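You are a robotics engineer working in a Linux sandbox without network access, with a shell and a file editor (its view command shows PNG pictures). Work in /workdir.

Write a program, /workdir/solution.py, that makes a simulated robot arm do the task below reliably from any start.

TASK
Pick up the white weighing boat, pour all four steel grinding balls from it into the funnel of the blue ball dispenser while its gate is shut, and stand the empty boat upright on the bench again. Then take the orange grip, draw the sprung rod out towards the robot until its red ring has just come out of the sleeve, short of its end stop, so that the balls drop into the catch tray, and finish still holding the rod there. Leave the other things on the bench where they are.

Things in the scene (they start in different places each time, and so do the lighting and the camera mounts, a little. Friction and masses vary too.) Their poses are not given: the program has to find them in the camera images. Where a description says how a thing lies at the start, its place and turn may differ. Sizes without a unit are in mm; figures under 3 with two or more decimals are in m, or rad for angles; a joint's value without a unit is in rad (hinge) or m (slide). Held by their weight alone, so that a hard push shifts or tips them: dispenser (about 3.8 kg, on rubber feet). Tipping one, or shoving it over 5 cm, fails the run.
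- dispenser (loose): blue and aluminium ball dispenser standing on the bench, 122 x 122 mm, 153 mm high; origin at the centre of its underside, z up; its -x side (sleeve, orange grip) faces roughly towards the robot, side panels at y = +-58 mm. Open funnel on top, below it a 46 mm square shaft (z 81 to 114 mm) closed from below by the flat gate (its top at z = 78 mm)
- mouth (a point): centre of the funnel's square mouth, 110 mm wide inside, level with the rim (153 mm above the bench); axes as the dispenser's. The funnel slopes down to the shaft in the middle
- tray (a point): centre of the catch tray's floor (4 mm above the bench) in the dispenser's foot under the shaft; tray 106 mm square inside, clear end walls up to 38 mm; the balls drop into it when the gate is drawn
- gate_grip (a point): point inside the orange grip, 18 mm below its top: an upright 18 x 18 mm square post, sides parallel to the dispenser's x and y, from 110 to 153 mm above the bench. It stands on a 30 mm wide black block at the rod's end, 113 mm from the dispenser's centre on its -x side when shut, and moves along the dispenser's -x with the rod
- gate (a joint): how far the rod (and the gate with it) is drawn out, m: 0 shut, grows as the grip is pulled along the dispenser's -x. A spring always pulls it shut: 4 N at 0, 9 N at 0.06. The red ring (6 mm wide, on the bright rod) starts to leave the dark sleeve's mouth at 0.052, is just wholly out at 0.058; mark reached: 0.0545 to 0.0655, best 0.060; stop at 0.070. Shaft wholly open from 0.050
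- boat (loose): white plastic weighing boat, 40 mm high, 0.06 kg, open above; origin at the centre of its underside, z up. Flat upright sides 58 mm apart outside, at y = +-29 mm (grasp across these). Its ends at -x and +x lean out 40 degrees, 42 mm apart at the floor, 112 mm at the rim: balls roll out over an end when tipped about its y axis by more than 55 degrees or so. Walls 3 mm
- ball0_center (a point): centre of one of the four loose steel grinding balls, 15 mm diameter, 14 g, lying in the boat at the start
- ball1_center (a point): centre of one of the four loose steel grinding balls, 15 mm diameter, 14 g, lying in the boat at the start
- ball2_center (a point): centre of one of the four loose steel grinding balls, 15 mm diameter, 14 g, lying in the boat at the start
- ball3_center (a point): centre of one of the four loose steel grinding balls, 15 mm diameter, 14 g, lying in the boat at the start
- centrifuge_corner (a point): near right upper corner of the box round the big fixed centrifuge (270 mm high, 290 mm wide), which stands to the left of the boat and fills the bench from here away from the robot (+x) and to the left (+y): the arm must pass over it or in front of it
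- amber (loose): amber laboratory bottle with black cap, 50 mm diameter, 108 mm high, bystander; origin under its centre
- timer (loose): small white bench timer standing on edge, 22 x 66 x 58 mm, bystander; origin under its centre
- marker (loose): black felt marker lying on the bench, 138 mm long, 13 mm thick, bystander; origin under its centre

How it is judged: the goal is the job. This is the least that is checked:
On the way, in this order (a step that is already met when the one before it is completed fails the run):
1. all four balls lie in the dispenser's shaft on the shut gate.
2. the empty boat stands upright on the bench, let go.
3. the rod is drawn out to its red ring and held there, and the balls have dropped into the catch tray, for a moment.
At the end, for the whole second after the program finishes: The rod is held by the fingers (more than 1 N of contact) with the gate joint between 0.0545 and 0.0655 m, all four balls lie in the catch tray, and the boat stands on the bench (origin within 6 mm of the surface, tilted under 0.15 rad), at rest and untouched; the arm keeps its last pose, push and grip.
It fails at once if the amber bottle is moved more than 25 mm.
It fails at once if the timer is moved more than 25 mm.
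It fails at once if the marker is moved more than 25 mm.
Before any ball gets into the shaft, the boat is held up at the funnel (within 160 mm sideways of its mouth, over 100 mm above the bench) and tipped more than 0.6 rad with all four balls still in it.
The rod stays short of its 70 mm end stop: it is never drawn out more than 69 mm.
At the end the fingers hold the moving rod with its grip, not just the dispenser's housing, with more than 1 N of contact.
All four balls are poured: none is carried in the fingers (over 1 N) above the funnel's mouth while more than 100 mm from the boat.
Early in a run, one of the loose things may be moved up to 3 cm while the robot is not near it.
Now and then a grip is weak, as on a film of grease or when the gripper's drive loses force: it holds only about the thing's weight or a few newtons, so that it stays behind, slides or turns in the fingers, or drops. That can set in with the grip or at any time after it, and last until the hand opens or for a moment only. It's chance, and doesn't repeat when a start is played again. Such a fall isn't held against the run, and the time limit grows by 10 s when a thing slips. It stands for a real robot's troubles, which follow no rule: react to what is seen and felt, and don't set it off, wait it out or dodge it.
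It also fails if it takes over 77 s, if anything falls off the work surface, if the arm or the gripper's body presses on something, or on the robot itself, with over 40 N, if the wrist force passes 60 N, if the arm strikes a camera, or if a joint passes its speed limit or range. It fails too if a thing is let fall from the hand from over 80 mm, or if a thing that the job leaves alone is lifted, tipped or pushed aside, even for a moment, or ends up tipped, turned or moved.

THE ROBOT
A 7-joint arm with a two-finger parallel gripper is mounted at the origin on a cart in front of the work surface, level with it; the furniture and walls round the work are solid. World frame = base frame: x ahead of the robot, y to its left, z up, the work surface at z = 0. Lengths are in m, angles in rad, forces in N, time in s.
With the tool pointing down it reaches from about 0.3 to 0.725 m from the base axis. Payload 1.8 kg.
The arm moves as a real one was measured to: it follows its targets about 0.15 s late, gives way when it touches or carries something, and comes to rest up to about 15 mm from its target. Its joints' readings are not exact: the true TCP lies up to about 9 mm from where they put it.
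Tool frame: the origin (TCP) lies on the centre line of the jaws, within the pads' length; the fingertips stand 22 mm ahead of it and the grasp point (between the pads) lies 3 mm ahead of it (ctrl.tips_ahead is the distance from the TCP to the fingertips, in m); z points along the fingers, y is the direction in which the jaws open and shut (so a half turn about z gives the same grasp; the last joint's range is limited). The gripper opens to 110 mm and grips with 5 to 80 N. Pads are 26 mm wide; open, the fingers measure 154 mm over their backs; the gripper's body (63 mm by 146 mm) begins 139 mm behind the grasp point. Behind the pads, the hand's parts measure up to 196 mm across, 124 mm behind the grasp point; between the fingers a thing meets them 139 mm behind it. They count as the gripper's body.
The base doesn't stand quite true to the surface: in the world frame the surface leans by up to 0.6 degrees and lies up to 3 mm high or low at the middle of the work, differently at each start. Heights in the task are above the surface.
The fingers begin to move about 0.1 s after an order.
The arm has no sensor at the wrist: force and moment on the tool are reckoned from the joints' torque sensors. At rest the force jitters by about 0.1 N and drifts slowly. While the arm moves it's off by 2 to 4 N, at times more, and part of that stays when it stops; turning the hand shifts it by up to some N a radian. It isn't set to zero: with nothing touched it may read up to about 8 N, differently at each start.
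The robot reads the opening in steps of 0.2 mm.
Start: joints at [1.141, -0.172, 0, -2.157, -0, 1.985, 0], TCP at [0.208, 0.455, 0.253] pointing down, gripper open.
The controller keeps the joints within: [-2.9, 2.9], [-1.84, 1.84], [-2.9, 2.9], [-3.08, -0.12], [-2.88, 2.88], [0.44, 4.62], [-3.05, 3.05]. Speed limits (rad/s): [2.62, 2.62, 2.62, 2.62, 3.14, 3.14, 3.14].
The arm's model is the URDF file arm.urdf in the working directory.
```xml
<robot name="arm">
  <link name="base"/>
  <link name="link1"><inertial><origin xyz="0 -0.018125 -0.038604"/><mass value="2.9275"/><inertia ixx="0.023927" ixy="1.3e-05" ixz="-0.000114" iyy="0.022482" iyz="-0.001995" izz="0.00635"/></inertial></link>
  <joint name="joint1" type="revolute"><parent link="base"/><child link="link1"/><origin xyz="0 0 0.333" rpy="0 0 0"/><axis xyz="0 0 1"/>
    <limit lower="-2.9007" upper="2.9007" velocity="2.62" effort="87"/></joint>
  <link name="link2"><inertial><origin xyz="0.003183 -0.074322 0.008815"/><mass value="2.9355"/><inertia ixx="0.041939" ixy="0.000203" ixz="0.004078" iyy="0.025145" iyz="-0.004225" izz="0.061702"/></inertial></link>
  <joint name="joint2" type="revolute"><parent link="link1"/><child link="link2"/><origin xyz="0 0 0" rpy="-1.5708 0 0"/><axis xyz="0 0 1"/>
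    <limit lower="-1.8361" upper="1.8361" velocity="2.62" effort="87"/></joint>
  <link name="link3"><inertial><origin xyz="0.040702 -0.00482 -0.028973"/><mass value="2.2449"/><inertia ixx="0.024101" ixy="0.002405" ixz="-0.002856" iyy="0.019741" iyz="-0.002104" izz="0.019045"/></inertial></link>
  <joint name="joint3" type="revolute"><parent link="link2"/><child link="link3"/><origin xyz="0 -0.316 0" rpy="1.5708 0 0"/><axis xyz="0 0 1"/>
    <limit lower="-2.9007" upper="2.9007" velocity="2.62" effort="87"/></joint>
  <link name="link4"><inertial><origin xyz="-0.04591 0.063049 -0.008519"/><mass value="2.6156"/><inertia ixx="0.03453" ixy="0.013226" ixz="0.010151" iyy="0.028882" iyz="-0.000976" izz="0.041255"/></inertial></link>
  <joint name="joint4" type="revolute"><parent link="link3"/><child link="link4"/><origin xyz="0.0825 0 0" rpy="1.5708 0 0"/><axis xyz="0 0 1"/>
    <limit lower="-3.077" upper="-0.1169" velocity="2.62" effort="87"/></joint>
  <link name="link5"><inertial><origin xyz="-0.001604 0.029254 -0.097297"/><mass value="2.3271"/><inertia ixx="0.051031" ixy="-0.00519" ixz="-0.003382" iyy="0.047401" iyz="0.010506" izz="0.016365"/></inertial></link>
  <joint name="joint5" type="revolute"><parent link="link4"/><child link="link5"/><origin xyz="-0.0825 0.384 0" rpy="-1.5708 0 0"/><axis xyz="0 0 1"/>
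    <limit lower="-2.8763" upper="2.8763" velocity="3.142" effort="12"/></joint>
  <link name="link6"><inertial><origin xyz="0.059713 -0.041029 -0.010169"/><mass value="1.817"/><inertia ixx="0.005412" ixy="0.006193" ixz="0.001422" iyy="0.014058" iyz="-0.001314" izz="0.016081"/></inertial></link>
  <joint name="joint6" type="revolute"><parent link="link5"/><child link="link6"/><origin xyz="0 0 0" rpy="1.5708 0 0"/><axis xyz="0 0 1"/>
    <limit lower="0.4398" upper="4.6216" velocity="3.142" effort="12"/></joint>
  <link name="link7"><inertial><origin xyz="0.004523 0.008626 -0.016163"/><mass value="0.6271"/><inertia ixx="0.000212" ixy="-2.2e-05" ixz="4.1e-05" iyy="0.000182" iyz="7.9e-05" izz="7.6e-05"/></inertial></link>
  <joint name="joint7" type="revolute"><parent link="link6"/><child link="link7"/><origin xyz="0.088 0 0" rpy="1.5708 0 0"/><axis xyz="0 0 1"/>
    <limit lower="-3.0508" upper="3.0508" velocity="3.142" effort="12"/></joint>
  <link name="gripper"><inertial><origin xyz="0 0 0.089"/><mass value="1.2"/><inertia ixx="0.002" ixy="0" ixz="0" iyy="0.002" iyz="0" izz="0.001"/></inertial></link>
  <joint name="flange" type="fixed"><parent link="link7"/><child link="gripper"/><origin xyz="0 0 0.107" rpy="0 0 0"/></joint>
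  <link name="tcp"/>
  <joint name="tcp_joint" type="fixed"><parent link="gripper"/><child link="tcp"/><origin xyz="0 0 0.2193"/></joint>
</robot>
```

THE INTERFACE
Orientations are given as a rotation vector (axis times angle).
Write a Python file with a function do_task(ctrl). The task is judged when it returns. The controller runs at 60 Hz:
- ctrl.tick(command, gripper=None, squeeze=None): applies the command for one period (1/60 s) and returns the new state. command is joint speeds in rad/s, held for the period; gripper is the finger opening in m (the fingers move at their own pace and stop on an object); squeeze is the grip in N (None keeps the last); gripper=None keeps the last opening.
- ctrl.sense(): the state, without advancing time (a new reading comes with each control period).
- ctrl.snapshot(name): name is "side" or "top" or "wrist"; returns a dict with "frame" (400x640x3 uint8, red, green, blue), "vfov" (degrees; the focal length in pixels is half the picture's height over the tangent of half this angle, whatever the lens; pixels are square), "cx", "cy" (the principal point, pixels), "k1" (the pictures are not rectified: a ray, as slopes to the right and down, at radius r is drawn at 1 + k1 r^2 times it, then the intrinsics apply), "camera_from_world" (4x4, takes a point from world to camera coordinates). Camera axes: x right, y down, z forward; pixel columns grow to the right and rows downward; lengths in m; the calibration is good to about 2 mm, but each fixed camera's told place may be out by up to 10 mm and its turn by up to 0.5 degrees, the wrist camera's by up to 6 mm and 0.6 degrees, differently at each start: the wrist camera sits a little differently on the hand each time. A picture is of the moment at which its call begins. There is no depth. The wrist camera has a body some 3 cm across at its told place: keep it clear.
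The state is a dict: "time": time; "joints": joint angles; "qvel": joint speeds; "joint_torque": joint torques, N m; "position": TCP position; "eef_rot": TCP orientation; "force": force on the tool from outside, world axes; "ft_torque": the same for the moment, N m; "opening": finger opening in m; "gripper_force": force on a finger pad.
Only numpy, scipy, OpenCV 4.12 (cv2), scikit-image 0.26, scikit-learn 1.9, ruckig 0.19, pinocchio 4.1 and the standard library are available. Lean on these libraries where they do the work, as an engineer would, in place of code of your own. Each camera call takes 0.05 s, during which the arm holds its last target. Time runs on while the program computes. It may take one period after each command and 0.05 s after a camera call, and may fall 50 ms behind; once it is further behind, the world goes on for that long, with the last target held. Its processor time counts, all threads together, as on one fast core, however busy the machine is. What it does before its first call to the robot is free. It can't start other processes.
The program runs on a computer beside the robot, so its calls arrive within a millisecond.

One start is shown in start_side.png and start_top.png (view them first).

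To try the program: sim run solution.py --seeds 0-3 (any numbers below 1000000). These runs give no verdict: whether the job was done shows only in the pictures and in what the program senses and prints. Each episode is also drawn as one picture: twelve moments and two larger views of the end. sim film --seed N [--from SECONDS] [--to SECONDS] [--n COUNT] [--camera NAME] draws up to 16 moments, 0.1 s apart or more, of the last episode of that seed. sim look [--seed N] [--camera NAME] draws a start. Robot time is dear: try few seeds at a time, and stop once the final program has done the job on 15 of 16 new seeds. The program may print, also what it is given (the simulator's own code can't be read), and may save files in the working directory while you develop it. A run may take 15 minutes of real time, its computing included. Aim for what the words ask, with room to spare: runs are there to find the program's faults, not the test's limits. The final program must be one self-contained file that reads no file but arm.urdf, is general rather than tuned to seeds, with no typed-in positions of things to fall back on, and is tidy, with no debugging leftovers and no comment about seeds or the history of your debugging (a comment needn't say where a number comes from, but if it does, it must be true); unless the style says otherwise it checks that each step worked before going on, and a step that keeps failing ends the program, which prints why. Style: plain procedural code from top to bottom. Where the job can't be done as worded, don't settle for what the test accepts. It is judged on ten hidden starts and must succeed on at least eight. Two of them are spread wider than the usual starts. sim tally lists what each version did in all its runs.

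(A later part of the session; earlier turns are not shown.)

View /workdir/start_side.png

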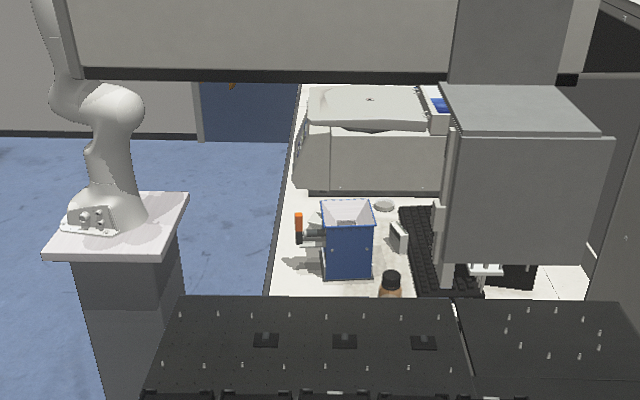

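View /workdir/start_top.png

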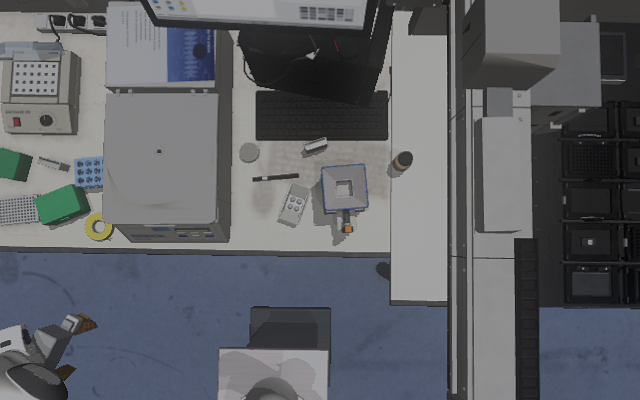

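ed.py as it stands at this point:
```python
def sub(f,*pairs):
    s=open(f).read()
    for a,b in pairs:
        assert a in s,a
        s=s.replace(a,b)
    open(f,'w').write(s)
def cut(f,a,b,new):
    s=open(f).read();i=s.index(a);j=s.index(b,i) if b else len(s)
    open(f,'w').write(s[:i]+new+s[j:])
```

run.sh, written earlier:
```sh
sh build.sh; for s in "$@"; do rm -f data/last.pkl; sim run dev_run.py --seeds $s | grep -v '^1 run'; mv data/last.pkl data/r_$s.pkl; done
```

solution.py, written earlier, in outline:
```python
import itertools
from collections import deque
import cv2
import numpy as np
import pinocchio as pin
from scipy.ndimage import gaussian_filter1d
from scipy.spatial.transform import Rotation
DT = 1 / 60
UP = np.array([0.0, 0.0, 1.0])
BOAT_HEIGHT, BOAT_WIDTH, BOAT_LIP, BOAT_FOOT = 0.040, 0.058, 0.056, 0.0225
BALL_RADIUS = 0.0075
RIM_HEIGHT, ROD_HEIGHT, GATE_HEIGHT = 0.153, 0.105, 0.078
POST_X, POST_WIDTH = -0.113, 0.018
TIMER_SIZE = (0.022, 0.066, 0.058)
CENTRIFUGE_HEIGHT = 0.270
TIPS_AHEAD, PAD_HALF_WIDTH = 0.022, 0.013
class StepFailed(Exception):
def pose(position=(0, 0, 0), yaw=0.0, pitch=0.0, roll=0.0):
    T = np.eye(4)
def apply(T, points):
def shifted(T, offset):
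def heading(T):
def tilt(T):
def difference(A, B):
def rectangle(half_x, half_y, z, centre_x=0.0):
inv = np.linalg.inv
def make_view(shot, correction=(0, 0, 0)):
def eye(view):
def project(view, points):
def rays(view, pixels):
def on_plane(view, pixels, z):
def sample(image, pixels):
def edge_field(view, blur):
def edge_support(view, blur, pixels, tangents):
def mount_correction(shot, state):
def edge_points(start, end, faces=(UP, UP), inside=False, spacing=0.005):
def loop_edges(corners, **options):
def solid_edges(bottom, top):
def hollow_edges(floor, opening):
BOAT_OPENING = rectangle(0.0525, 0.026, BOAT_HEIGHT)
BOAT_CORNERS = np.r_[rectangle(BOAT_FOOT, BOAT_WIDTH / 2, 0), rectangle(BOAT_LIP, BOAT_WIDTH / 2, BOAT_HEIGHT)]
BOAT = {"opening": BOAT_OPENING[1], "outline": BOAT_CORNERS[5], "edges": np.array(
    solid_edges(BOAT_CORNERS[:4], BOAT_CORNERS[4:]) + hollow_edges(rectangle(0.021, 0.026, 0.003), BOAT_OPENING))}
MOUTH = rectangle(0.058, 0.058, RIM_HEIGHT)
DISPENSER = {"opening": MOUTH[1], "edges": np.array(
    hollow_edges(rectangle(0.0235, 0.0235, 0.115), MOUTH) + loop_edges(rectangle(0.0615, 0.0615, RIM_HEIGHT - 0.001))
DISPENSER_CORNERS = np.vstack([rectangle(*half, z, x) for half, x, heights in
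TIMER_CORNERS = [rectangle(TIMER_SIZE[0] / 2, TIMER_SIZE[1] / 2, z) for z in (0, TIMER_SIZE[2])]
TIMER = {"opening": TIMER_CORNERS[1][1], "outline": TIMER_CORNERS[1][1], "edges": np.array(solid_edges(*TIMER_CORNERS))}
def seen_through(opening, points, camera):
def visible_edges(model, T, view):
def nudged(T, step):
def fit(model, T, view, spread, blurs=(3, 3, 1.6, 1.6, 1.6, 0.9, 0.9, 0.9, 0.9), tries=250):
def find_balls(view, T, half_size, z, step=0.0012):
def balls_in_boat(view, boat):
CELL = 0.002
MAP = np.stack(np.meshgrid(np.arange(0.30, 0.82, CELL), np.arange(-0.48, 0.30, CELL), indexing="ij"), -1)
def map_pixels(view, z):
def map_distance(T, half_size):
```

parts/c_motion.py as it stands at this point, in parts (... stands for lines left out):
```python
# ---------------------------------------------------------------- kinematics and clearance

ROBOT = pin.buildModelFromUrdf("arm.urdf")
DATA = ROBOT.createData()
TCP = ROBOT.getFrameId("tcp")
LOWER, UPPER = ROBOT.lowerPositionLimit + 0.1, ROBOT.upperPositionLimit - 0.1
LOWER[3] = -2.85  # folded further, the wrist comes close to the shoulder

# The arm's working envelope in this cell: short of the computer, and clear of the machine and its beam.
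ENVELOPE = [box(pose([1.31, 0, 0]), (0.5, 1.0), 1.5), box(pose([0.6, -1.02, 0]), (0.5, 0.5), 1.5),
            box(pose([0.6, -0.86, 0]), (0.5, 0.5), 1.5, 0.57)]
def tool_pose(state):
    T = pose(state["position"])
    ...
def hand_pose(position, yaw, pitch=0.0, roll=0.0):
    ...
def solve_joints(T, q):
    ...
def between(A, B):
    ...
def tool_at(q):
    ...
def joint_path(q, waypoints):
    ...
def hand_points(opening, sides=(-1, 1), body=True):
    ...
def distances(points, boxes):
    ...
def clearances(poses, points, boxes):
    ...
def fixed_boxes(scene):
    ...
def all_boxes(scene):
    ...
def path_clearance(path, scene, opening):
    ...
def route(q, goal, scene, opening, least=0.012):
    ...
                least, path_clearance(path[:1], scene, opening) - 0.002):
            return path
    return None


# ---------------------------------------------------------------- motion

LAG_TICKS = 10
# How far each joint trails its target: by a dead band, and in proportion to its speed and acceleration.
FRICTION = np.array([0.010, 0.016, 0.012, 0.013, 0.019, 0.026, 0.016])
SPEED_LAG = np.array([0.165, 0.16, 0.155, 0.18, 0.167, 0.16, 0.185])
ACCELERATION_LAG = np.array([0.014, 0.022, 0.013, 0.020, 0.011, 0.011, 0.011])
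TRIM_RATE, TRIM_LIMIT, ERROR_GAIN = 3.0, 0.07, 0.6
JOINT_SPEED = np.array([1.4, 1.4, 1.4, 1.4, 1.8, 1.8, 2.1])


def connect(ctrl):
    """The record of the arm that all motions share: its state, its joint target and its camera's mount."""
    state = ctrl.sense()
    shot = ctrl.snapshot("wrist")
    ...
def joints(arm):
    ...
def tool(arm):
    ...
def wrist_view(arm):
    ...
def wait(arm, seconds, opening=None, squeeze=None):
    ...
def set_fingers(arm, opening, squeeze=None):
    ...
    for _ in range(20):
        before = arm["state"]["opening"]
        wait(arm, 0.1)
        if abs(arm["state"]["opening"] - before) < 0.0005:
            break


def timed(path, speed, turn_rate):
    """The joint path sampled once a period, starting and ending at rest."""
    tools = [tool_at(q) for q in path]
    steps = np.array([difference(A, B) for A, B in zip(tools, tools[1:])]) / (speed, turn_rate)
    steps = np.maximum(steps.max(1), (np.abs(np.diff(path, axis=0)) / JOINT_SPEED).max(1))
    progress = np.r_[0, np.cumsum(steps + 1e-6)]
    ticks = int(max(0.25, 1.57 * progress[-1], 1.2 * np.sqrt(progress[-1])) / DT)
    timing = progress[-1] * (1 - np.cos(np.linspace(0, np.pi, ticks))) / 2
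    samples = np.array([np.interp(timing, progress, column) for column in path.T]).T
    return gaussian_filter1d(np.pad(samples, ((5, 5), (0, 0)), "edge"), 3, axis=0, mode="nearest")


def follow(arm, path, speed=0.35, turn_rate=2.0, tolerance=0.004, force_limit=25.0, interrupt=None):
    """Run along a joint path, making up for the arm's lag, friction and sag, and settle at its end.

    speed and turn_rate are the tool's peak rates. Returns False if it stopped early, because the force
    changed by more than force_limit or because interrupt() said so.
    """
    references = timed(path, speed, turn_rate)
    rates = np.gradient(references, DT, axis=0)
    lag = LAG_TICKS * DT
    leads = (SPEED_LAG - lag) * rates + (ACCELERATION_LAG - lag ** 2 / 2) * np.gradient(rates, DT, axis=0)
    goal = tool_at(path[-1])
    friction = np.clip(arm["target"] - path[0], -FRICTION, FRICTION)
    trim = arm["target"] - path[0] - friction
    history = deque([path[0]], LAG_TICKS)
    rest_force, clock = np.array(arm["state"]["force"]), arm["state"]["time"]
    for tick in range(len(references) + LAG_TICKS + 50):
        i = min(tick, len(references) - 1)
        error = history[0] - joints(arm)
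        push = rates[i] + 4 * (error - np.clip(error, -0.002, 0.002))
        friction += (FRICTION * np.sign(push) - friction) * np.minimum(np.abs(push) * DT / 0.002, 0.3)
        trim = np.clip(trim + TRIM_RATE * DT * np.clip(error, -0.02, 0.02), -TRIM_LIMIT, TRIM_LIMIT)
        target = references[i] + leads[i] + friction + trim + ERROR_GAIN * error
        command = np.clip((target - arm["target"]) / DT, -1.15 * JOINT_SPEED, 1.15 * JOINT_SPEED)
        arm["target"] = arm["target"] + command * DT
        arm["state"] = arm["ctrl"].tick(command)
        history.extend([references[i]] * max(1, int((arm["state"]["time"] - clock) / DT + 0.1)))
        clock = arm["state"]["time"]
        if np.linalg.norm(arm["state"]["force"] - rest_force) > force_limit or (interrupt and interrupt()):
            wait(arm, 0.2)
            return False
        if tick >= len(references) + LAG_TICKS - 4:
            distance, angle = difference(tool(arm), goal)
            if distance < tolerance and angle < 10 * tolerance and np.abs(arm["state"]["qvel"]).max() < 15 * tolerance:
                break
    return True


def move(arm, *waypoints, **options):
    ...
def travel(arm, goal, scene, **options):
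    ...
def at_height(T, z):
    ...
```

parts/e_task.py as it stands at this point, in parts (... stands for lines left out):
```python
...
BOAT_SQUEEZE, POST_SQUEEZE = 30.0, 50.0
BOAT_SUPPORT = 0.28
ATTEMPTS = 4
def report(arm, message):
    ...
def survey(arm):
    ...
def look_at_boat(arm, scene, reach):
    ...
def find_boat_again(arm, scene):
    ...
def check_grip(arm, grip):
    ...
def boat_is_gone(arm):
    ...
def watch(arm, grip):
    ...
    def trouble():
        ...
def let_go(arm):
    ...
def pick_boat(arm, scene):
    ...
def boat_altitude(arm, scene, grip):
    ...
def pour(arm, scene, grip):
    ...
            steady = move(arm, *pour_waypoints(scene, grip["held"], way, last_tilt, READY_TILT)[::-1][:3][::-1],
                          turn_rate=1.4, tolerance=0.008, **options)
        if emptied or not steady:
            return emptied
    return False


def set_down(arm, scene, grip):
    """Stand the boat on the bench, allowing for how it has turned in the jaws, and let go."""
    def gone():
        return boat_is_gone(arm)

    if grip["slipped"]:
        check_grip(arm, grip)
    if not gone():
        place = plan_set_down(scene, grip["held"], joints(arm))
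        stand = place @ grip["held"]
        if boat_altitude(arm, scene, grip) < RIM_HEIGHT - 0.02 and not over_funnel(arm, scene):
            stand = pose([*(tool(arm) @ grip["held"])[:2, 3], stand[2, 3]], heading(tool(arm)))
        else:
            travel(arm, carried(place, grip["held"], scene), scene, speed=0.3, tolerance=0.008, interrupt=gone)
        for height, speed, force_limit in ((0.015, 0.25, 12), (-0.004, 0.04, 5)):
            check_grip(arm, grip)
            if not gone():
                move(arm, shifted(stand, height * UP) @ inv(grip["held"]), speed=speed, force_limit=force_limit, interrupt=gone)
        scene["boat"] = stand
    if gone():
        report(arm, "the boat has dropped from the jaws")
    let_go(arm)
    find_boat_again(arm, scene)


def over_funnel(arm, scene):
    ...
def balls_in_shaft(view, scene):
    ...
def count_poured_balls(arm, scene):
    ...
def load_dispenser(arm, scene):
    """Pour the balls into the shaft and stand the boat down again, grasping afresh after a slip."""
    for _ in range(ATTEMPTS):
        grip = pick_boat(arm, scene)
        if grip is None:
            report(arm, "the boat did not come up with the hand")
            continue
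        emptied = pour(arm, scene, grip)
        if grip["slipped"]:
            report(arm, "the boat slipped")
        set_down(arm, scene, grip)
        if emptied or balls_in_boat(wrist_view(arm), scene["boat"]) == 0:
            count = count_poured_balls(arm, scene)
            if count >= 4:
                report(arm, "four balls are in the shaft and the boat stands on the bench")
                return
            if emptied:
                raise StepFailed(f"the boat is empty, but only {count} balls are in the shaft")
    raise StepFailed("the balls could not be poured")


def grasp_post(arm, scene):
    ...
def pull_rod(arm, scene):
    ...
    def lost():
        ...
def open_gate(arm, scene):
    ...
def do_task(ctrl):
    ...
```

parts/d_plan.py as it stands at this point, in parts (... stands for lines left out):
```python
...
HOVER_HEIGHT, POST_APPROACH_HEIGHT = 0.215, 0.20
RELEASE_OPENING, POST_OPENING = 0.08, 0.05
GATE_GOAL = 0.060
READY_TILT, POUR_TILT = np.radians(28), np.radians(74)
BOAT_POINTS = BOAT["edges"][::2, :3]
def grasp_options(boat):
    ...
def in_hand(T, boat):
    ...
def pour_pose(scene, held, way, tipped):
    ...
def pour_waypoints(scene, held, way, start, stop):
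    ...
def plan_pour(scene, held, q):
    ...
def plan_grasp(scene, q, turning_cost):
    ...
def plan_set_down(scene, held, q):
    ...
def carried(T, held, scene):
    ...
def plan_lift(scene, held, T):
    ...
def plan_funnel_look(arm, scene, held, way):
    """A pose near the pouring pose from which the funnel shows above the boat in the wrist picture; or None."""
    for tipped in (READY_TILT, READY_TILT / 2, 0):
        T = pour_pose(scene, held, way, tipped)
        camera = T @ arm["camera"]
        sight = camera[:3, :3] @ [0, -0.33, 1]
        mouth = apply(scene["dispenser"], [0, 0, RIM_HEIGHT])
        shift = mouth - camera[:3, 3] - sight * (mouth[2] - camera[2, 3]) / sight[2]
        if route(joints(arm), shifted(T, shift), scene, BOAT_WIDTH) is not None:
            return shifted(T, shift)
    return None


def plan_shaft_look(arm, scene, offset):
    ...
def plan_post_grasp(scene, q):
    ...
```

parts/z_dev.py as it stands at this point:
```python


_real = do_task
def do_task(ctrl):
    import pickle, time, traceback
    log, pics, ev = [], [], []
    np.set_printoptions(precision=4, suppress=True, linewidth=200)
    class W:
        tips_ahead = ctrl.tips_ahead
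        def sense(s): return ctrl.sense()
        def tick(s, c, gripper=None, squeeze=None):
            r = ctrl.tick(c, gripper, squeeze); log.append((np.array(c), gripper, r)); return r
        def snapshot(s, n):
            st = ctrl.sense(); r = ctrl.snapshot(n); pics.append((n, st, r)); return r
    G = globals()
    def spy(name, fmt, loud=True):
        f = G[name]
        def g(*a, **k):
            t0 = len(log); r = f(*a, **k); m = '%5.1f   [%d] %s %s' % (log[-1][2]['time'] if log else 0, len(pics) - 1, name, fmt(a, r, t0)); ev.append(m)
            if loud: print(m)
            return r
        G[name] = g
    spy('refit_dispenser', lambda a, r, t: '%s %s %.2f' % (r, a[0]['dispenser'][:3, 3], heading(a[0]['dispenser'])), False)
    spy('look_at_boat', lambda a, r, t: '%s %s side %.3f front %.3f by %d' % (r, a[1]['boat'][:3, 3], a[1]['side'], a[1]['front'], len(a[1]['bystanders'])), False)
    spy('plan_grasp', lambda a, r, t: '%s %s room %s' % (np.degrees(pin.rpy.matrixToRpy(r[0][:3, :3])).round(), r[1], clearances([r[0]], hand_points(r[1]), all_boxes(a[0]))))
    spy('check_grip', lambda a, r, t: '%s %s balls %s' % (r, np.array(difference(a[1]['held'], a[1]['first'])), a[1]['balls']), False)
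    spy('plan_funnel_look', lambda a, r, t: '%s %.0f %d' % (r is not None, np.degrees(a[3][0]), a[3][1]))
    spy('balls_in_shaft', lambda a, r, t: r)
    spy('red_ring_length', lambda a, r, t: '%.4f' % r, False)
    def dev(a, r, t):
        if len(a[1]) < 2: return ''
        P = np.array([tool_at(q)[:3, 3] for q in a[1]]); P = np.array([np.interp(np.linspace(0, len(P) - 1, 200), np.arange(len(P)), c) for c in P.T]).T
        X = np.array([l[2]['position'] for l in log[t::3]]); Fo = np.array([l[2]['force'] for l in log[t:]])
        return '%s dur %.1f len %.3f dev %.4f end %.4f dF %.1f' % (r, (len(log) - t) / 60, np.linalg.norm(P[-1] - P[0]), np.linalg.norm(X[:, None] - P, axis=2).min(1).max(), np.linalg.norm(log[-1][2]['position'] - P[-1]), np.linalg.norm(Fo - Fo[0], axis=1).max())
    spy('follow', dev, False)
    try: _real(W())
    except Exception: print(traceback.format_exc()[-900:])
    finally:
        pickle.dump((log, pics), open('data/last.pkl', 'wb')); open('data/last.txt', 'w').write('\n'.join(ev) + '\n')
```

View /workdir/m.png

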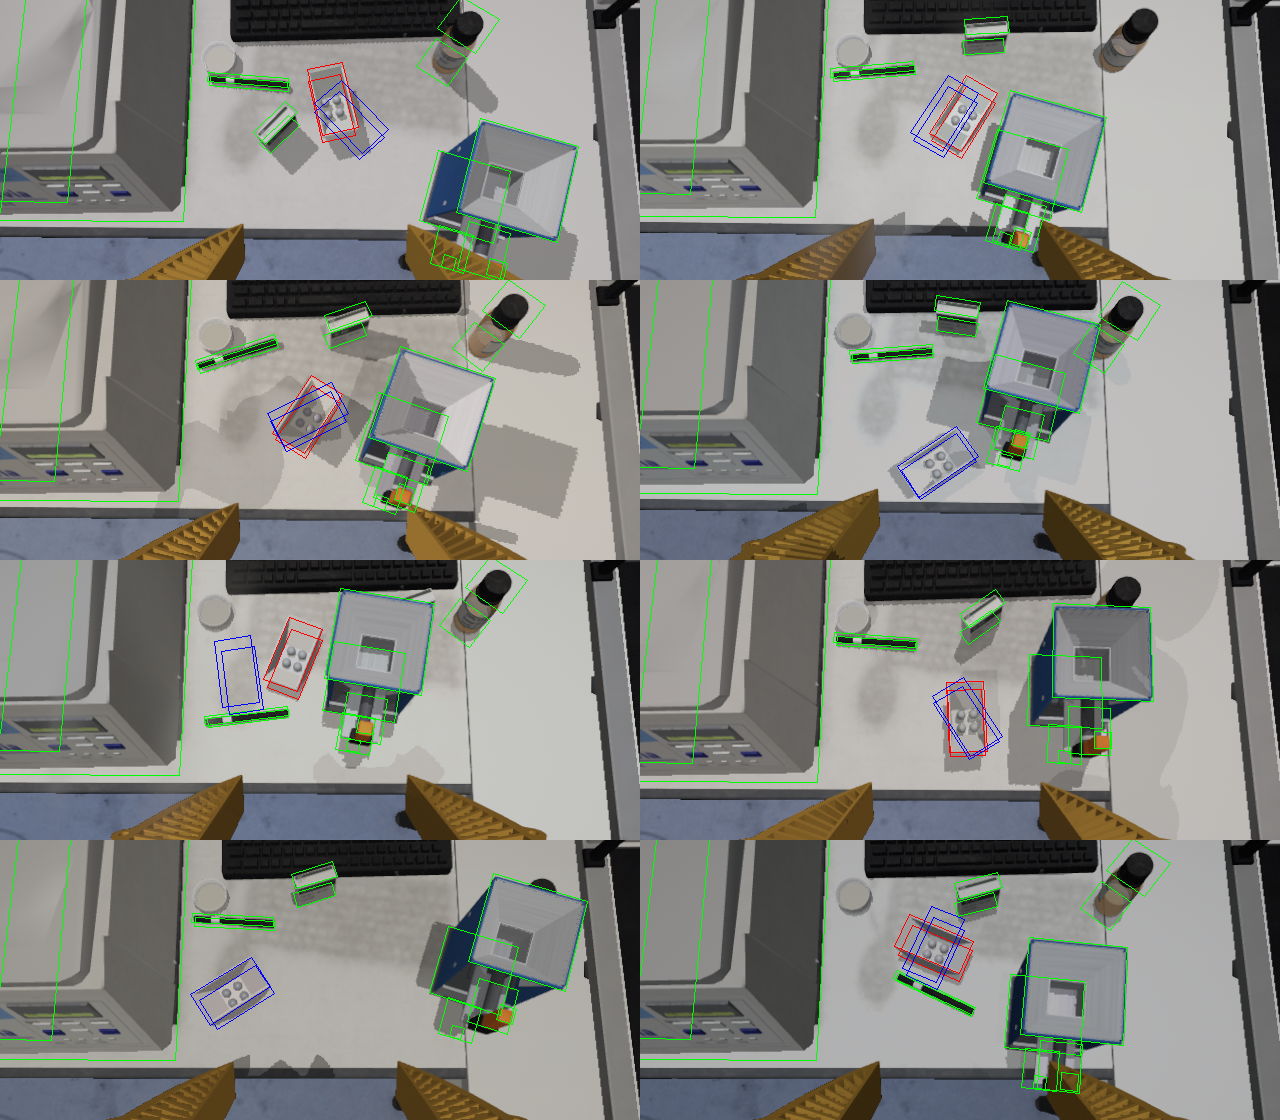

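```bash
cd /workdir; cat > plant.py <<'E'
import pickle,sys
from solution import *
from scipy.optimize import least_squares
np.set_printoptions(precision=3,suppress=True,linewidth=200)
def load(n,T):
    log,P=pickle.load(open(f'data/r_{n}.pkl','rb'));t=np.array([s['time'] for _,_,s in log]);tt=np.arange(1,int(T*60))/60
    q=np.array([np.interp(tt,t,[s['joints'][j] for _,_,s in log]) for j in range(7)]).T
    v=np.array([np.interp(tt,t,[s['qvel'][j] for _,_,s in log]) for j in range(7)]).T
    qt=P[0][1]['joints']+np.cumsum([x[0] for x in log],0)/60
    return q,v,qt[np.clip(np.searchsorted(t,tt+.009,'right')-1,0,None)]
def mats(q):
    M=pin.crba(ROBOT,DATA,q);M=np.triu(M)+np.triu(M,1).T
    J=pin.computeFrameJacobian(ROBOT,DATA,q,TCP,pin.LOCAL_WORLD_ALIGNED).copy();J[:3]+=np.cross(J[3:].T,-.2193*tool_at(q)[:3,2]).T
    return M,J[:3].T@J[:3],J[3:].T@J[3:]
mv=lambda A,x:(A@x[...,None])[...,0]
def step(p,q,v,u,M,JP,JR):
    K=np.diag(p[:7])+p[28]*JP+p[29]*JR;Dm=np.diag(p[7:14])+p[30]*JP+p[31]*JR;h=1/120
    for _ in range(2):
        Df=(p[14:21]/np.sqrt(v**2+.008**2))[...,None]*np.eye(7);Mm=M+np.diag(p[21:28])
        v=np.linalg.solve(Mm+h*(Dm+Df),(mv(Mm,v)+h*mv(K,u-q))[...,None])[...,0];q=q+h*v
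    return q,v
if __name__=='__main__':
    S=[]
    for n,T in ((4,31),(36,22)):
        q,v,u=load(n,T)
        for i in range(10,len(q)-60,40): S.append((q[i:i+51],v[i],u[i-8:i+51],[np.array(x) for x in zip(*[mats(x) for x in q[i:i+50]])]))
    Q,V,U=(np.array([s[k] for s in S]) for k in range(3));MM=np.array([s[3] for s in S])
    def res(x):
        p=np.exp(x);q,v=Q[:,0],V;r=[];d=min(p[32],6.9);k=int(d);a=d-k
        for i in range(50):
            q,v=step(p,q,v,(1-a)*U[:,9+i-k]+a*U[:,8+i-k],*MM[:,:,i].transpose(1,0,2,3))
            if i%4==3:r.append(q-Q[:,i+1])
        return np.r_[np.ravel(r)*1000,(x-x0)*3]
    x0=np.log(np.r_[40,30,50,25,35,25,10,4,6,5,5,3,2,1,1,1,1,1,.7,.7,.3,[.1]*7,400,15,37,2,2.5])
    r=least_squares(res,x0,loss='soft_l1',f_scale=3,max_nfev=25);p=np.exp(r.x);print(np.std(res(x0)),np.std(r.fun),p[:28].reshape(4,7),p[28:]);np.save('data/plant.npy',p)
E
time OMP_NUM_THREADS=1 python plant.py
```

```text
12.767285581109201 3.5908535265767236 [[37.351 46.836 60.875 20.021 35.793 28.106 10.952]
 [ 6.176  9.223  6.349  5.182  3.663  2.747  1.388]
 [ 1.034  1.719  1.093  0.87   1.08   0.993  0.44 ]
 [ 0.119  0.423  0.195  0.068  0.071  0.031  0.054]] [677.946  16.459  33.136   2.31    4.177]

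real	0m5.988s
user	0m5.820s
sys	0m0.117s
```

```bash
cd /workdir; cat > t10.py <<'E'
from plant import *
import solution as S
p=np.load('data/plant.npy')
class Fake:
    def __init__(s,q): s.q=q.copy();s.v=np.zeros(7);s.u=deque([q.copy()]*4,4);s.t=0;s.X=[]
    def sense(s):
        T=tool_at(s.q);return dict(time=s.t,joints=s.q,qvel=s.v,position=T[:3,3],eef_rot=pin.log3(T[:3,:3]),force=np.zeros(3))
    def tick(s,c,*a):
        s.q,s.v=step(p,s.q,s.v,s.u[0],*mats(s.q));s.u.append(s.u[-1]+c/60);s.t+=1/60;r=s.sense();s.X.append(r['position']);return r
def make(KI,KP,fr,dyn,LAG=10,ds=.002,sm=3):
  def follow(arm,path,speed=.35,turn_rate=2.,tolerance=.004):
    ref=timed(path,speed,turn_rate);rates=np.gradient(ref,DT,axis=0);acc=np.gradient(rates,DT,axis=0);lag=LAG*DT
    goal=tool_at(path[-1]);history=deque([path[0]],LAG);side=arm['side'];trim=None
    for tick in range(len(ref)+LAG+50):
        i=min(tick,len(ref)-1);error=history[0]-joints(arm)
        M,JP,JR=mats(ref[i]);K=np.diag(p[:7])+p[28]*JP+p[29]*JR;Dm=np.diag(p[7:14])+p[30]*JP+p[31]*JR
        side+=(np.sign(rates[i])-side)*np.minimum(np.abs(rates[i])*DT/ds,.3)
        ff=fr*np.linalg.solve(K,p[14:21]*side) if fr>0 else -fr*FRICTION*side
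        if dyn==1: ff=ff+(SPEED_LAG-lag)*rates[i]+(ACCELERATION_LAG-lag**2/2)*acc[i]
        l=lag-.06
        if dyn>=2: ff=ff+np.linalg.solve(K,Dm@rates[i])-l*rates[i]
        if dyn==3: ff=ff+np.linalg.solve(K,(M+np.diag(p[21:28])-l*Dm)@acc[i])+l*l/2*acc[i]
        if trim is None: trim=arm['target']-path[0]-ff
        trim=trim+KI*DT*np.clip(error,-.02,.02)
        c=np.clip((ref[i]+ff+trim+KP*error-arm['target'])/DT,-1.15*JOINT_SPEED,1.15*JOINT_SPEED);arm['target']=arm['target']+c*DT;arm['state']=arm['ctrl'].tick(c);history.append(ref[i])
        if tick>=len(ref)+LAG-4:
            d,a=difference(tool(arm),goal)
            if d<tolerance and a<10*tolerance and np.abs(arm['state']['qvel']).max()<15*tolerance:break
  return follow
def test(*a,**k):
    f=make(*a,**k);R=[]
    for x,y,yaw,pt in ((.54,0,-.3,-.17),(.65,-.06,1.,-.4),(.48,-.1,-1.2,.3)):
        q=solve_joints(hand_pose((.41,-.1,.36),0,-.42),np.array([0,-.5,0,-2.3,0,2,0.]));c=Fake(q);arm=dict(ctrl=c,state=c.sense(),target=q.copy(),side=np.zeros(7));r=[]
        for z,dy,sp,tol in ((.21,0,.35,.004),(.08,0,.25,.002),(.03,0,.08,.0015),(.046,0,.08,.004),(.21,0,.25,.008),(.21,-.2,.3,.004)):
            path=joint_path(joints(arm),[hand_pose((x,y+dy,z),yaw,pt)]);c.X=[];f(arm,path,speed=sp,tolerance=tol)
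            P=np.linspace(tool_at(path[0])[:3,3],tool_at(path[-1])[:3,3],300);X=np.array(c.X)
            r.append((np.linalg.norm(X[:,None]-P,axis=2).min(1).max()*1000,np.linalg.norm(X[-1]-P[-1])*1000,len(X)/60))
        R.append(r)
    R=np.array(R);print(a,k,R[...,0].max(0).round(1),R[...,1].max(0).round(1),R[...,2].sum(1).mean().round(1))
test(4,.5,0,0);test(3,0,0,0);test(3,0,-1,1);test(3,0,1,0);test(3,0,1,2);test(3,0,1,3);test(2,0,1,3);test(2,0,.8,3);test(1,0,1,3);test(2,.3,1,3);test(2,0,1,3,ds=.0007);test(2,0,1,3,LAG=7)
E
OMP_NUM_THREADS=1 python t10.py
```

```text
(4, 0.5, 0, 0) {} [12.7  9.6  7.1  9.6  7.5  9.6] [4.2 1.9 1.9 3.9 3.1 3.8] 9.4
(3, 0, 0, 0) {} [19.6 14.5 12.2  8.4  8.1 13.3] [10.5  3.5  3.7  3.9  8.  13.3] 10.7
(3, 0, -1, 1) {} [25.  28.1 10.7  9.4 31.  17.3] [7.1 4.8 3.9 4.1 7.2 8.6] 11.4
(3, 0, 1, 0) {} [20.4 18.2 11.  11.2 23.1 13.9] [12.1  7.1  3.6  5.6  6.  13.9] 11.5
(3, 0, 1, 2) {} [18.  14.1 11.2  9.1 17.8  8.9] [6.7 7.2 3.7 4.1 6.4 3.3] 10.6
(3, 0, 1, 3) {} [13.7 13.9 10.5 11.8 15.8  7.3] [6.2 5.2 4.2 5.8 6.7 4. ] 10.9
(2, 0, 1, 3) {} [13.1 12.1  6.1 11.8 15.8  7.5] [ 7.3  4.1  4.5 11.5  4.4  4. ] 10.7
(2, 0, 0.8, 3) {} [13.2 11.8  6.6  6.7 13.1  7.8] [7.  4.4 4.4 6.2 7.2 4. ] 10.3
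(1, 0, 1, 3) {} [10.3 10.   4.5  9.3 12.4  7.3] [7.7 3.3 4.5 9.3 5.4 4. ] 10.5
(2, 0.3, 1, 3) {} [ 9.9  9.8  6.1  8.1 13.2  7. ] [4.3 3.7 3.6 6.3 4.9 4. ] 9.2
(2, 0, 1, 3) {'ds': 0.0007} [13.  10.9  6.4 10.  15.2  7.6] [6.4 4.4 4.4 9.  4.4 4. ] 10.7
(2, 0, 1, 3) {'LAG': 7} [ 9.9 13.3  6.  12.3 16.6  5.7] [ 6.6  4.1  3.8 11.9  3.6  4. ] 10.6
```

```bash
cd /workdir; python - <<'E'
from ed import *
sub('t10.py',("        side+=(np","        if trim is None: side[:]=np.clip(K@(arm['target']-path[0])/p[14:21]/fr if fr>0 else (arm['target']-path[0])/FRICTION,-1,1)\n        side+=(np"))
cut('t10.py',"test(4,.5,0,0)",None,"""test(4,.5,0,0);test(4,1,0,0);test(2,.3,-1,1)
for KI,KP in ((0,0),(1,0),(2,0),(1,.3),(2,.3),(3,.5),(3,.8)):
  for dyn in (0,2,3): test(KI,KP,1,dyn)
test(2,.3,.8,3);test(2,.3,1,3,ds=.0005);test(2,.3,1,3,LAG=7);test(2,.3,1,3,LAG=12)
""")
E
OMP_NUM_THREADS=1 python t10.py
```

```text
(4, 0.5, 0, 0) {} [12.7  9.6  7.1  9.6  7.5  9.6] [4.2 1.9 1.9 3.9 3.1 3.8] 9.4
(4, 1, 0, 0) {} [10.   9.1  5.8  7.4  6.8  9.2] [3.9 2.  2.3 3.9 1.6 3.9] 8.4
(2, 0.3, -1, 1) {} [17.  15.4  8.8  5.1 15.2  9.9] [5.2 3.8 4.5 4.  7.7 4. ] 10.1
(0, 0, 1, 0) {} [13.4  7.8  4.8  3.   8.7  8.9] [11.1  6.1  4.8  3.   5.8  4.7] 9.9
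(0, 0, 1, 2) {} [10.5  7.8  4.3  2.8  6.   6. ] [9.4 6.4 4.3 2.8 6.  4.5] 10.0
(0, 0, 1, 3) {} [6.2 5.8 3.5 2.1 3.2 4.7] [6.2 5.8 3.5 1.3 3.2 4. ] 9.2
(1, 0, 1, 0) {} [15.   6.2  3.7  3.4  8.5  7.6] [8.9 5.6 3.7 3.4 6.  4.4] 9.9
(1, 0, 1, 2) {} [13.4 10.5  4.1  3.3  8.   7.6] [9.  6.1 4.1 3.3 8.  4. ] 10.0
(1, 0, 1, 3) {} [10.3  7.3  4.3  1.5  5.6  7. ] [7.7 5.3 4.3 1.5 5.6 4. ] 10.1
(2, 0, 1, 0) {} [17.9  6.8  4.3  3.1  8.4  7.6] [9.3 5.8 4.2 3.1 7.2 7.6] 10.5
(2, 0, 1, 2) {} [15.8 11.5  4.4  3.7  8.4  7.1] [6.3 6.3 4.4 3.7 8.  3.9] 10.1
(2, 0, 1, 3) {} [13.1  9.3  4.   1.7  7.2  7.8] [7.3 5.7 4.  1.7 7.2 3.9] 10.1
(1, 0.3, 1, 0) {} [13.   5.1  3.1  3.   7.5  6.1] [6.4 4.4 3.1 2.9 4.  3.4] 9.1
(1, 0.3, 1, 2) {} [10.6  7.2  3.6  3.5  5.6  6.1] [6.6 4.8 3.6 3.5 5.6 4. ] 9.7
(1, 0.3, 1, 3) {} [8.1 6.2 3.8 2.2 4.5 6.2] [6.2 4.7 3.8 2.2 4.5 3.9] 9.8
(2, 0.3, 1, 0) {} [14.8  5.1  3.7  3.1  7.3  6.4] [7.3 4.1 3.7 3.1 4.7 6.4] 10.0
(2, 0.3, 1, 2) {} [11.7  7.   3.7  3.9  5.3  5.9] [4.  4.  3.7 3.9 5.3 3.9] 9.6
(2, 0.3, 1, 3) {} [9.9 7.1 3.6 2.5 5.3 6.8] [4.3 4.5 3.6 2.5 5.3 3.9] 9.8
(3, 0.5, 1, 0) {} [13.3  4.6  3.4  3.3  6.1  7.2] [8.  2.4 3.2 3.3 3.6 7.1] 9.3
(3, 0.5, 1, 2) {} [9.7 5.  3.3 4.2 5.2 6.4] [3.8 2.4 3.2 4.  3.8 3.6] 9.0
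(3, 0.5, 1, 3) {} [9.6 6.3 3.4 3.3 4.7 7.4] [4.  3.4 3.3 3.3 4.7 3.9] 9.5
(3, 0.8, 1, 0) {} [10.2  3.9  3.3  3.2  5.1  4.4] [5.  2.3 3.1 3.1 2.8 3.9] 9.0
(3, 0.8, 1, 2) {} [8.7 5.2 3.1 4.  4.7 7.4] [4.  2.2 3.  4.  3.8 3.2] 8.9
(3, 0.8, 1, 3) {} [8.4 6.2 3.2 3.6 4.8 8.1] [4.  2.7 3.1 3.6 4.8 4. ] 9.3
(2, 0.3, 0.8, 3) {} [9.7 6.9 3.3 2.8 5.3 6.7] [4.2 4.1 3.3 2.8 5.3 4. ] 9.8
(2, 0.3, 1, 3) {'ds': 0.0005} [9.4 7.  4.1 2.6 5.2 6.8] [4.  4.4 4.1 2.6 5.2 3.9] 9.8
(2, 0.3, 1, 3) {'LAG': 7} [7.9 4.7 2.9 1.9 3.7 5.2] [4.7 4.  2.9 1.9 3.7 3.9] 9.0
(2, 0.3, 1, 3) {'LAG': 12} [11.   8.7  3.7  3.3  6.4  7.9] [4.2 4.7 3.7 3.3 6.4 3.9] 10.0
```

```bash
cd /workdir; python - <<'E'
from ed import *
cut('t10.py',"test(4,.5,0,0)",None,"""
for L in (7,9,11):
  for KI,KP in ((3,.7),(4,1),(2,1),(4,1.5)):
    test(KI,KP,1,0,LAG=L);test(KI,KP,.7,0,LAG=L)
test(3,.7,1,3,LAG=6);test(3,.7,1,2,LAG=7);test(3,1,1,2,LAG=6)
""")
E
OMP_NUM_THREADS=1 python t10.py
```

```text
(3, 0.7, 1, 0) {'LAG': 7} [16.6  6.8  4.   6.   5.5  8. ] [5.8 3.3 3.7 4.  5.5 4. ] 10.4
(3, 0.7, 0.7, 0) {'LAG': 7} [15.9  7.4  3.5  5.3  7.5  8.5] [5.5 3.1 3.3 4.  5.3 3.9] 9.5
(4, 1, 1, 0) {'LAG': 7} [14.8  6.9  4.8  6.6  6.   8.5] [4.8 2.1 2.9 4.  5.6 5.8] 10.1
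(4, 1, 0.7, 0) {'LAG': 7} [14.1  6.6  4.2  6.4  6.4  9.4] [4.  2.1 2.8 4.  6.  4.7] 10.3
(2, 1, 1, 0) {'LAG': 7} [12.9  7.   3.7  4.4  5.2  6.1] [4.8 3.6 3.6 3.9 5.1 3.9] 9.2
(2, 1, 0.7, 0) {'LAG': 7} [12.   7.2  3.   4.5  5.7  7.5] [4.1 2.9 3.  3.8 4.8 3.8] 9.3
(4, 1.5, 1, 0) {'LAG': 7} [ 42.4 273.7 382.1 378.9 381.5 451.5] [ 32.3 273.7 202.3 141.1 201.1 448.7] 16.4
(4, 1.5, 0.7, 0) {'LAG': 7} [ 45.2 277.3 376.7 405.5 396.5 452.1] [ 37.1 277.3 205.3 239.3 389.  432.9] 18.2
(3, 0.7, 1, 0) {'LAG': 9} [13.   4.5  3.5  3.8  5.3  5.1] [6.5 2.8 3.3 3.7 3.3 3.5] 9.1
(3, 0.7, 0.7, 0) {'LAG': 9} [12.5  5.8  2.8  4.1  5.6  6.4] [6.  2.5 1.1 3.9 3.1 4. ] 8.6
(4, 1, 1, 0) {'LAG': 9} [10.6  9.2  4.   4.1  4.8  5.7] [4.  2.  2.7 3.9 2.5 4. ] 9.4
(4, 1, 0.7, 0) {'LAG': 9} [10.6  8.9  3.8  4.8  6.5  6.4] [3.9 2.  2.6 4.  2.5 3.7] 9.2
(2, 1, 1, 0) {'LAG': 9} [10.7  4.9  3.4  3.4  4.7  4.5] [4.1 3.1 3.3 3.2 3.1 3.9] 9.2
(2, 1, 0.7, 0) {'LAG': 9} [10.2  5.4  2.6  4.5  5.7  6.3] [4.  2.6 1.5 3.7 2.6 3.7] 8.5
(4, 1.5, 1, 0) {'LAG': 9} [ 28.4 231.4 336.2 337.2 332.4 416.7] [ 21.  231.4 253.6 202.3 222.2 195.2] 16.7
(4, 1.5, 0.7, 0) {'LAG': 9} [ 32.5 222.5 375.5 405.8 347.1 310.8] [ 20.5 222.5 231.8 276.   91.4 189.7] 17.3
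(3, 0.7, 1, 0) {'LAG': 11} [9.3 3.9 3.1 2.4 5.8 4.3] [4.  2.  2.9 2.4 3.6 3.9] 8.8
(3, 0.7, 0.7, 0) {'LAG': 11} [9.2 4.9 2.8 3.4 5.5 5.4] [4.  2.  0.9 2.7 3.5 4. ] 8.3
(4, 1, 1, 0) {'LAG': 11} [8.4 4.  3.3 2.4 4.6 4.3] [4.  2.  2.5 2.3 3.7 4. ] 8.5
(4, 1, 0.7, 0) {'LAG': 11} [8.6 5.1 2.6 3.2 5.2 4.5] [3.5 2.  1.3 3.1 3.4 4. ] 8.2
(2, 1, 1, 0) {'LAG': 11} [8.6 3.5 1.6 2.3 5.2 3.6] [3.9 2.5 1.2 2.3 2.9 4. ] 8.2
(2, 1, 0.7, 0) {'LAG': 11} [8.9 4.4 2.3 3.1 4.7 4.9] [4.  1.8 0.6 2.6 2.8 3.9] 7.7
(4, 1.5, 1, 0) {'LAG': 11} [ 18.5 152.2 446.9 409.1 566.7 452.6] [ 18.5 128.2 373.7 360.6 157.6 318.2] 14.7
(4, 1.5, 0.7, 0) {'LAG': 11} [ 25.7 168.  448.1 334.9 450.8 405. ] [ 22.4 150.  188.9 300.2 265.4 330.1] 16.4
(3, 0.7, 1, 3) {'LAG': 6} [5.3 3.8 3.2 2.2 3.4 4.2] [4.  3.  3.1 2.2 3.4 3.9] 8.6
(3, 0.7, 1, 2) {'LAG': 7} [8.5 5.  3.4 4.2 4.5 6.7] [4.  2.3 3.2 4.  4.1 3.9] 8.6
(3, 1, 1, 2) {'LAG': 6} [6.8 8.3 3.9 4.4 4.8 6.6] [3.8 2.2 3.  4.  4.5 2.5] 8.7
```

```bash
cd /workdir; python - <<'E'
from ed import *
f='parts/c_motion.py'
cut(f,"LAG_TICKS = 10","JOINT_SPEED =",'''# The arm acts as if drawn to its target by springs, in the joints and at the flange, against dry friction.
JOINT_STIFFNESS = np.array([37.0, 47.0, 61.0, 20.0, 36.0, 28.0, 11.0])
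FLANGE_STIFFNESS = np.array([680.0, 680.0, 680.0, 16.0, 16.0, 16.0])
FRICTION = np.array([0.83, 1.38, 0.87, 0.70, 0.86, 0.79, 0.35])
LAG_TICKS = 11
TRIM_RATE, TRIM_LIMIT, ERROR_GAIN = 2.5, 0.09, 0.6
''')
sub(f,("def timed(",'''def stiffness(q):
    jacobian = pin.computeFrameJacobian(ROBOT, DATA, q, FLANGE, pin.LOCAL_WORLD_ALIGNED)
    return np.diag(JOINT_STIFFNESS) + jacobian.T * FLANGE_STIFFNESS @ jacobian


def timed('''),('TCP = ROBOT.getFrameId("tcp")','TCP, FLANGE = ROBOT.getFrameId("tcp"), ROBOT.getFrameId("gripper")'),
("making up for the arm's lag, friction and sag","making up for the arm's friction and sag"))
cut(f,"    rates = np.gradient","    history = deque",'''    travels = np.gradient(references, axis=0)
    goal = tool_at(path[-1])
    friction = np.clip(stiffness(path[0]) @ (arm["target"] - path[0]), -FRICTION, FRICTION)
    trim = arm["target"] - path[0] - np.linalg.solve(stiffness(path[0]), friction)
''')
cut(f,"        push = rates","        command = np.clip",'''        friction += (FRICTION * np.sign(travels[i]) - friction) * np.minimum(np.abs(travels[i]) / 0.002, 0.3)
        trim = np.clip(trim + TRIM_RATE * DT * np.clip(error, -0.02, 0.02), -TRIM_LIMIT, TRIM_LIMIT)
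        target = references[i] + np.linalg.solve(stiffness(references[i]), friction) + trim + ERROR_GAIN * error
''')
sub(f,("travels = np.gradient(references, axis=0)","travels = np.diff(references, axis=0, append=references[-1:])"))
f='parts/e_task.py'
cut(f,"def pour(","def set_down",'''def carry_to_funnel(arm, scene, grip):
    """Bring the boat, partly tipped, to the funnel, taking a close look at it; returns the way to pour, or None."""
    options = {"interrupt": watch(arm, grip), "speed": 0.25, "turn_rate": 1.6}
    clear = plan_lift(scene, grip["held"], tool(arm))
    if difference(clear, tool(arm))[0] > 0.001 and not move(arm, clear, **options):
        return None
    if not move(arm, carried(clear, grip["held"], scene), tolerance=0.008, **options):
        return None
    way = plan_pour(scene, grip["held"], joints(arm))
    if way is None or not travel(arm, plan_funnel_look(arm, scene, grip["held"], way), scene, tolerance=0.008, **options):
        return None
    view = wrist_view(arm)
    refit_dispenser(scene, view, finger_silhouette(view) | silhouette(view, view["tool"] @ grip["held"], BOAT_CORNERS))
    return way if move(arm, pour_pose(scene, grip["held"], way, READY_TILT), **options) else None


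def pour(arm, scene, grip, way):
    """Tip the boat over the funnel and back; returns whether it was seen empty while tipped."""
    for last_tilt in (POUR_TILT, POUR_TILT + 0.12):
        if not move(arm, *pour_waypoints(scene, grip["held"], way, READY_TILT, last_tilt),
                    turn_rate=0.55, tolerance=0.008, interrupt=watch(arm, grip)):
            return False
        wait(arm, 0.3)
        check_grip(arm, grip)
        emptied = grip["balls"] == 0 and tilt(tool(arm) @ grip["held"]) > POUR_TILT - 0.2
        move(arm, *pour_waypoints(scene, grip["held"], way, last_tilt, READY_TILT),
             turn_rate=1.4, tolerance=0.008, interrupt=lambda: boat_is_gone(arm))
        if emptied or grip["slipped"]:
            return emptied
    return False


''')
sub(f,("        emptied = pour(arm, scene, grip)\n","        way = carry_to_funnel(arm, scene, grip)\n        emptied = way is not None and pour(arm, scene, grip, way)\n"))
sub('parts/d_plan.py',("""above the boat in the wrist picture; or None.""","""above the boat in the wrist picture."""),("""            return shifted(T, shift)
    return None""","""            return shifted(T, shift)
    return pour_pose(scene, held, way, READY_TILT)"""))
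sub('parts/z_dev.py',("'%s %.0f %d' % (r is not None,","'%s %.0f %d' % ((r - a[1]['dispenser'])[:3, 3],"))
E
sh run.sh 36; cat data/r_36.txt
```

```text
seed 36: ran (39.95 s, 1.13 s of it while the program computed)
  peaks (forces smoothed over 0.04 s; joint_speed as a share of its limit): {'wrist_N': 10.2, 'joint_speed': 0.68}
  printed:
      2.0   [2] plan_grasp [164. -30. -20.] 0.076 room [0.0146]
      4.7   [3] plan_grasp [174. -30. -20.] 0.086 room [0.0184]
     13.2   [8] plan_funnel_look [ 0.0463 -0.0473  0.2237] 135 1
     31.7   [25] balls_in_shaft 4
     31.7 s  four balls are in the shaft and the boat stands on the bench
     38.5 s  the rod is held 60.0 mm out, with its red ring showing
     38.5   [30] balls_in_shaft 0
seed 36 drawn, picture: /workdir/pics/film_23_36.png
  2.0   [1] follow True dur 1.9 len 0.569 dev 0.0102 end 0.0080 dF 6.3
  2.0   [2] refit_dispenser True [ 0.6192 -0.1856  0.0037] -0.18
  2.0   [2] plan_grasp [164. -30. -20.] 0.076 room [0.0146]
  4.7   [2] follow True dur 2.1 len 0.280 dev 0.0070 end 0.0040 dF 3.3
  4.7   [3] refit_dispenser True [ 0.616  -0.1997  0.0045] -0.17
  4.7   [3] look_at_boat True [ 0.6539 -0.0562  0.0122] side 0.128 front 0.448 by 3
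  4.7   [3] plan_grasp [174. -30. -20.] 0.086 room [0.0184]
  6.2   [3] follow True dur 1.1 len 0.017 dev 0.0060 end 0.0039 dF 2.4
  8.1   [3] follow True dur 1.9 len 0.102 dev 0.0040 end 0.0020 dF 3.9
 10.5   [4] follow True dur 2.3 len 0.056 dev 0.0018 end 0.0019 dF 2.7
 11.8   [5] follow True dur 0.8 len 0.016 dev 0.0025 end 0.0019 dF 3.6
 11.8   [6] check_grip True [0.0007 0.0609] balls 4
 12.4   [7] check_grip True [0.0011 0.063 ] balls 4
 13.0   [8] check_grip True [0.0004 0.0667] balls 4
 13.2   [8] follow True dur 1.3 len 0.164 dev 0.0090 end 0.0046 dF 5.1
 13.2   [8] plan_funnel_look [ 0.0463 -0.0473  0.2237] 135 1
 13.6   [9] check_grip True [0.0006 0.0781] balls 4
 14.2   [10] check_grip True [0.001 0.08 ] balls 4
 14.8   [11] check_grip True [0.0003 0.0759] balls 4
 15.5   [12] check_grip True [0.0006 0.0947] balls 4
 16.1   [13] check_grip True [0.0004 0.097 ] balls 4
 16.7   [14] check_grip True [0.002  0.0683] balls 4
 16.9   [14] follow True dur 3.4 len 0.198 dev 0.0032 end 0.0010 dF 3.2
 16.9   [15] refit_dispenser True [ 0.6089 -0.2019 -0.0033] -0.17
 17.3   [16] check_grip True [0.0019 0.066 ] balls 4
 17.6   [16] follow True dur 0.6 len 0.010 dev 0.0040 end 0.0039 dF 2.3
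 17.9   [17] check_grip True [0.0017 0.0669] balls 4
 18.6   [18] check_grip True [0.0027 0.0713] balls 4
 19.2   [19] check_grip True [0.0015 0.0788] balls 2
 19.8   [20] check_grip True [0.0039 0.07  ] balls 0
 20.3   [20] follow True dur 2.5 len 0.039 dev 0.0040 end 0.0025 dF 3.8
 20.6   [21] check_grip True [0.0021 0.0659] balls 0
 22.4   [21] follow True dur 1.7 len 0.036 dev 0.0085 end 0.0031 dF 4.0
 25.8   [21] follow True dur 3.4 len 0.193 dev 0.0036 end 0.0026 dF 5.8
 25.8   [22] check_grip True [0.0013 0.0397] balls 0
 27.1   [22] follow True dur 1.3 len 0.156 dev 0.0024 end 0.0014 dF 4.3
 27.1   [23] check_grip True [0.0022 0.0114] balls 0
 28.3   [23] follow True dur 1.1 len 0.019 dev 0.0030 end 0.0018 dF 3.6
 29.9   [23] follow True dur 1.2 len 0.172 dev 0.0078 end 0.0027 dF 3.9
 29.9   [24] refit_dispenser True [ 0.6168 -0.2004  0.004 ] -0.17
 29.9   [24] look_at_boat True [ 0.6538 -0.0576  0.0071] side 0.128 front 0.448 by 3
 31.7   [24] follow True dur 1.5 len 0.158 dev 0.0060 end 0.0058 dF 4.2
 31.7   [25] refit_dispenser True [ 0.6125 -0.1979 -0.002 ] -0.17
 31.7   [25] balls_in_shaft 4
 33.0   [25] follow True dur 1.2 len 0.102 dev 0.0075 end 0.0040 dF 4.3
 33.0   [26] refit_dispenser True [ 0.6153 -0.1966  0.0001] -0.16
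 34.2   [26] follow True dur 1.1 len 0.059 dev 0.0025 end 0.0015 dF 2.3
 37.0   [27] follow True dur 2.4 len 0.058 dev 0.0003 end 0.0010 dF 15.7
 38.1   [28] follow True dur 0.7 len 0.003 dev 0.0002 end 0.0003 dF 2.8
 38.5   [29] red_ring_length 0.0060
 38.5   [30] balls_in_shaft 0
```

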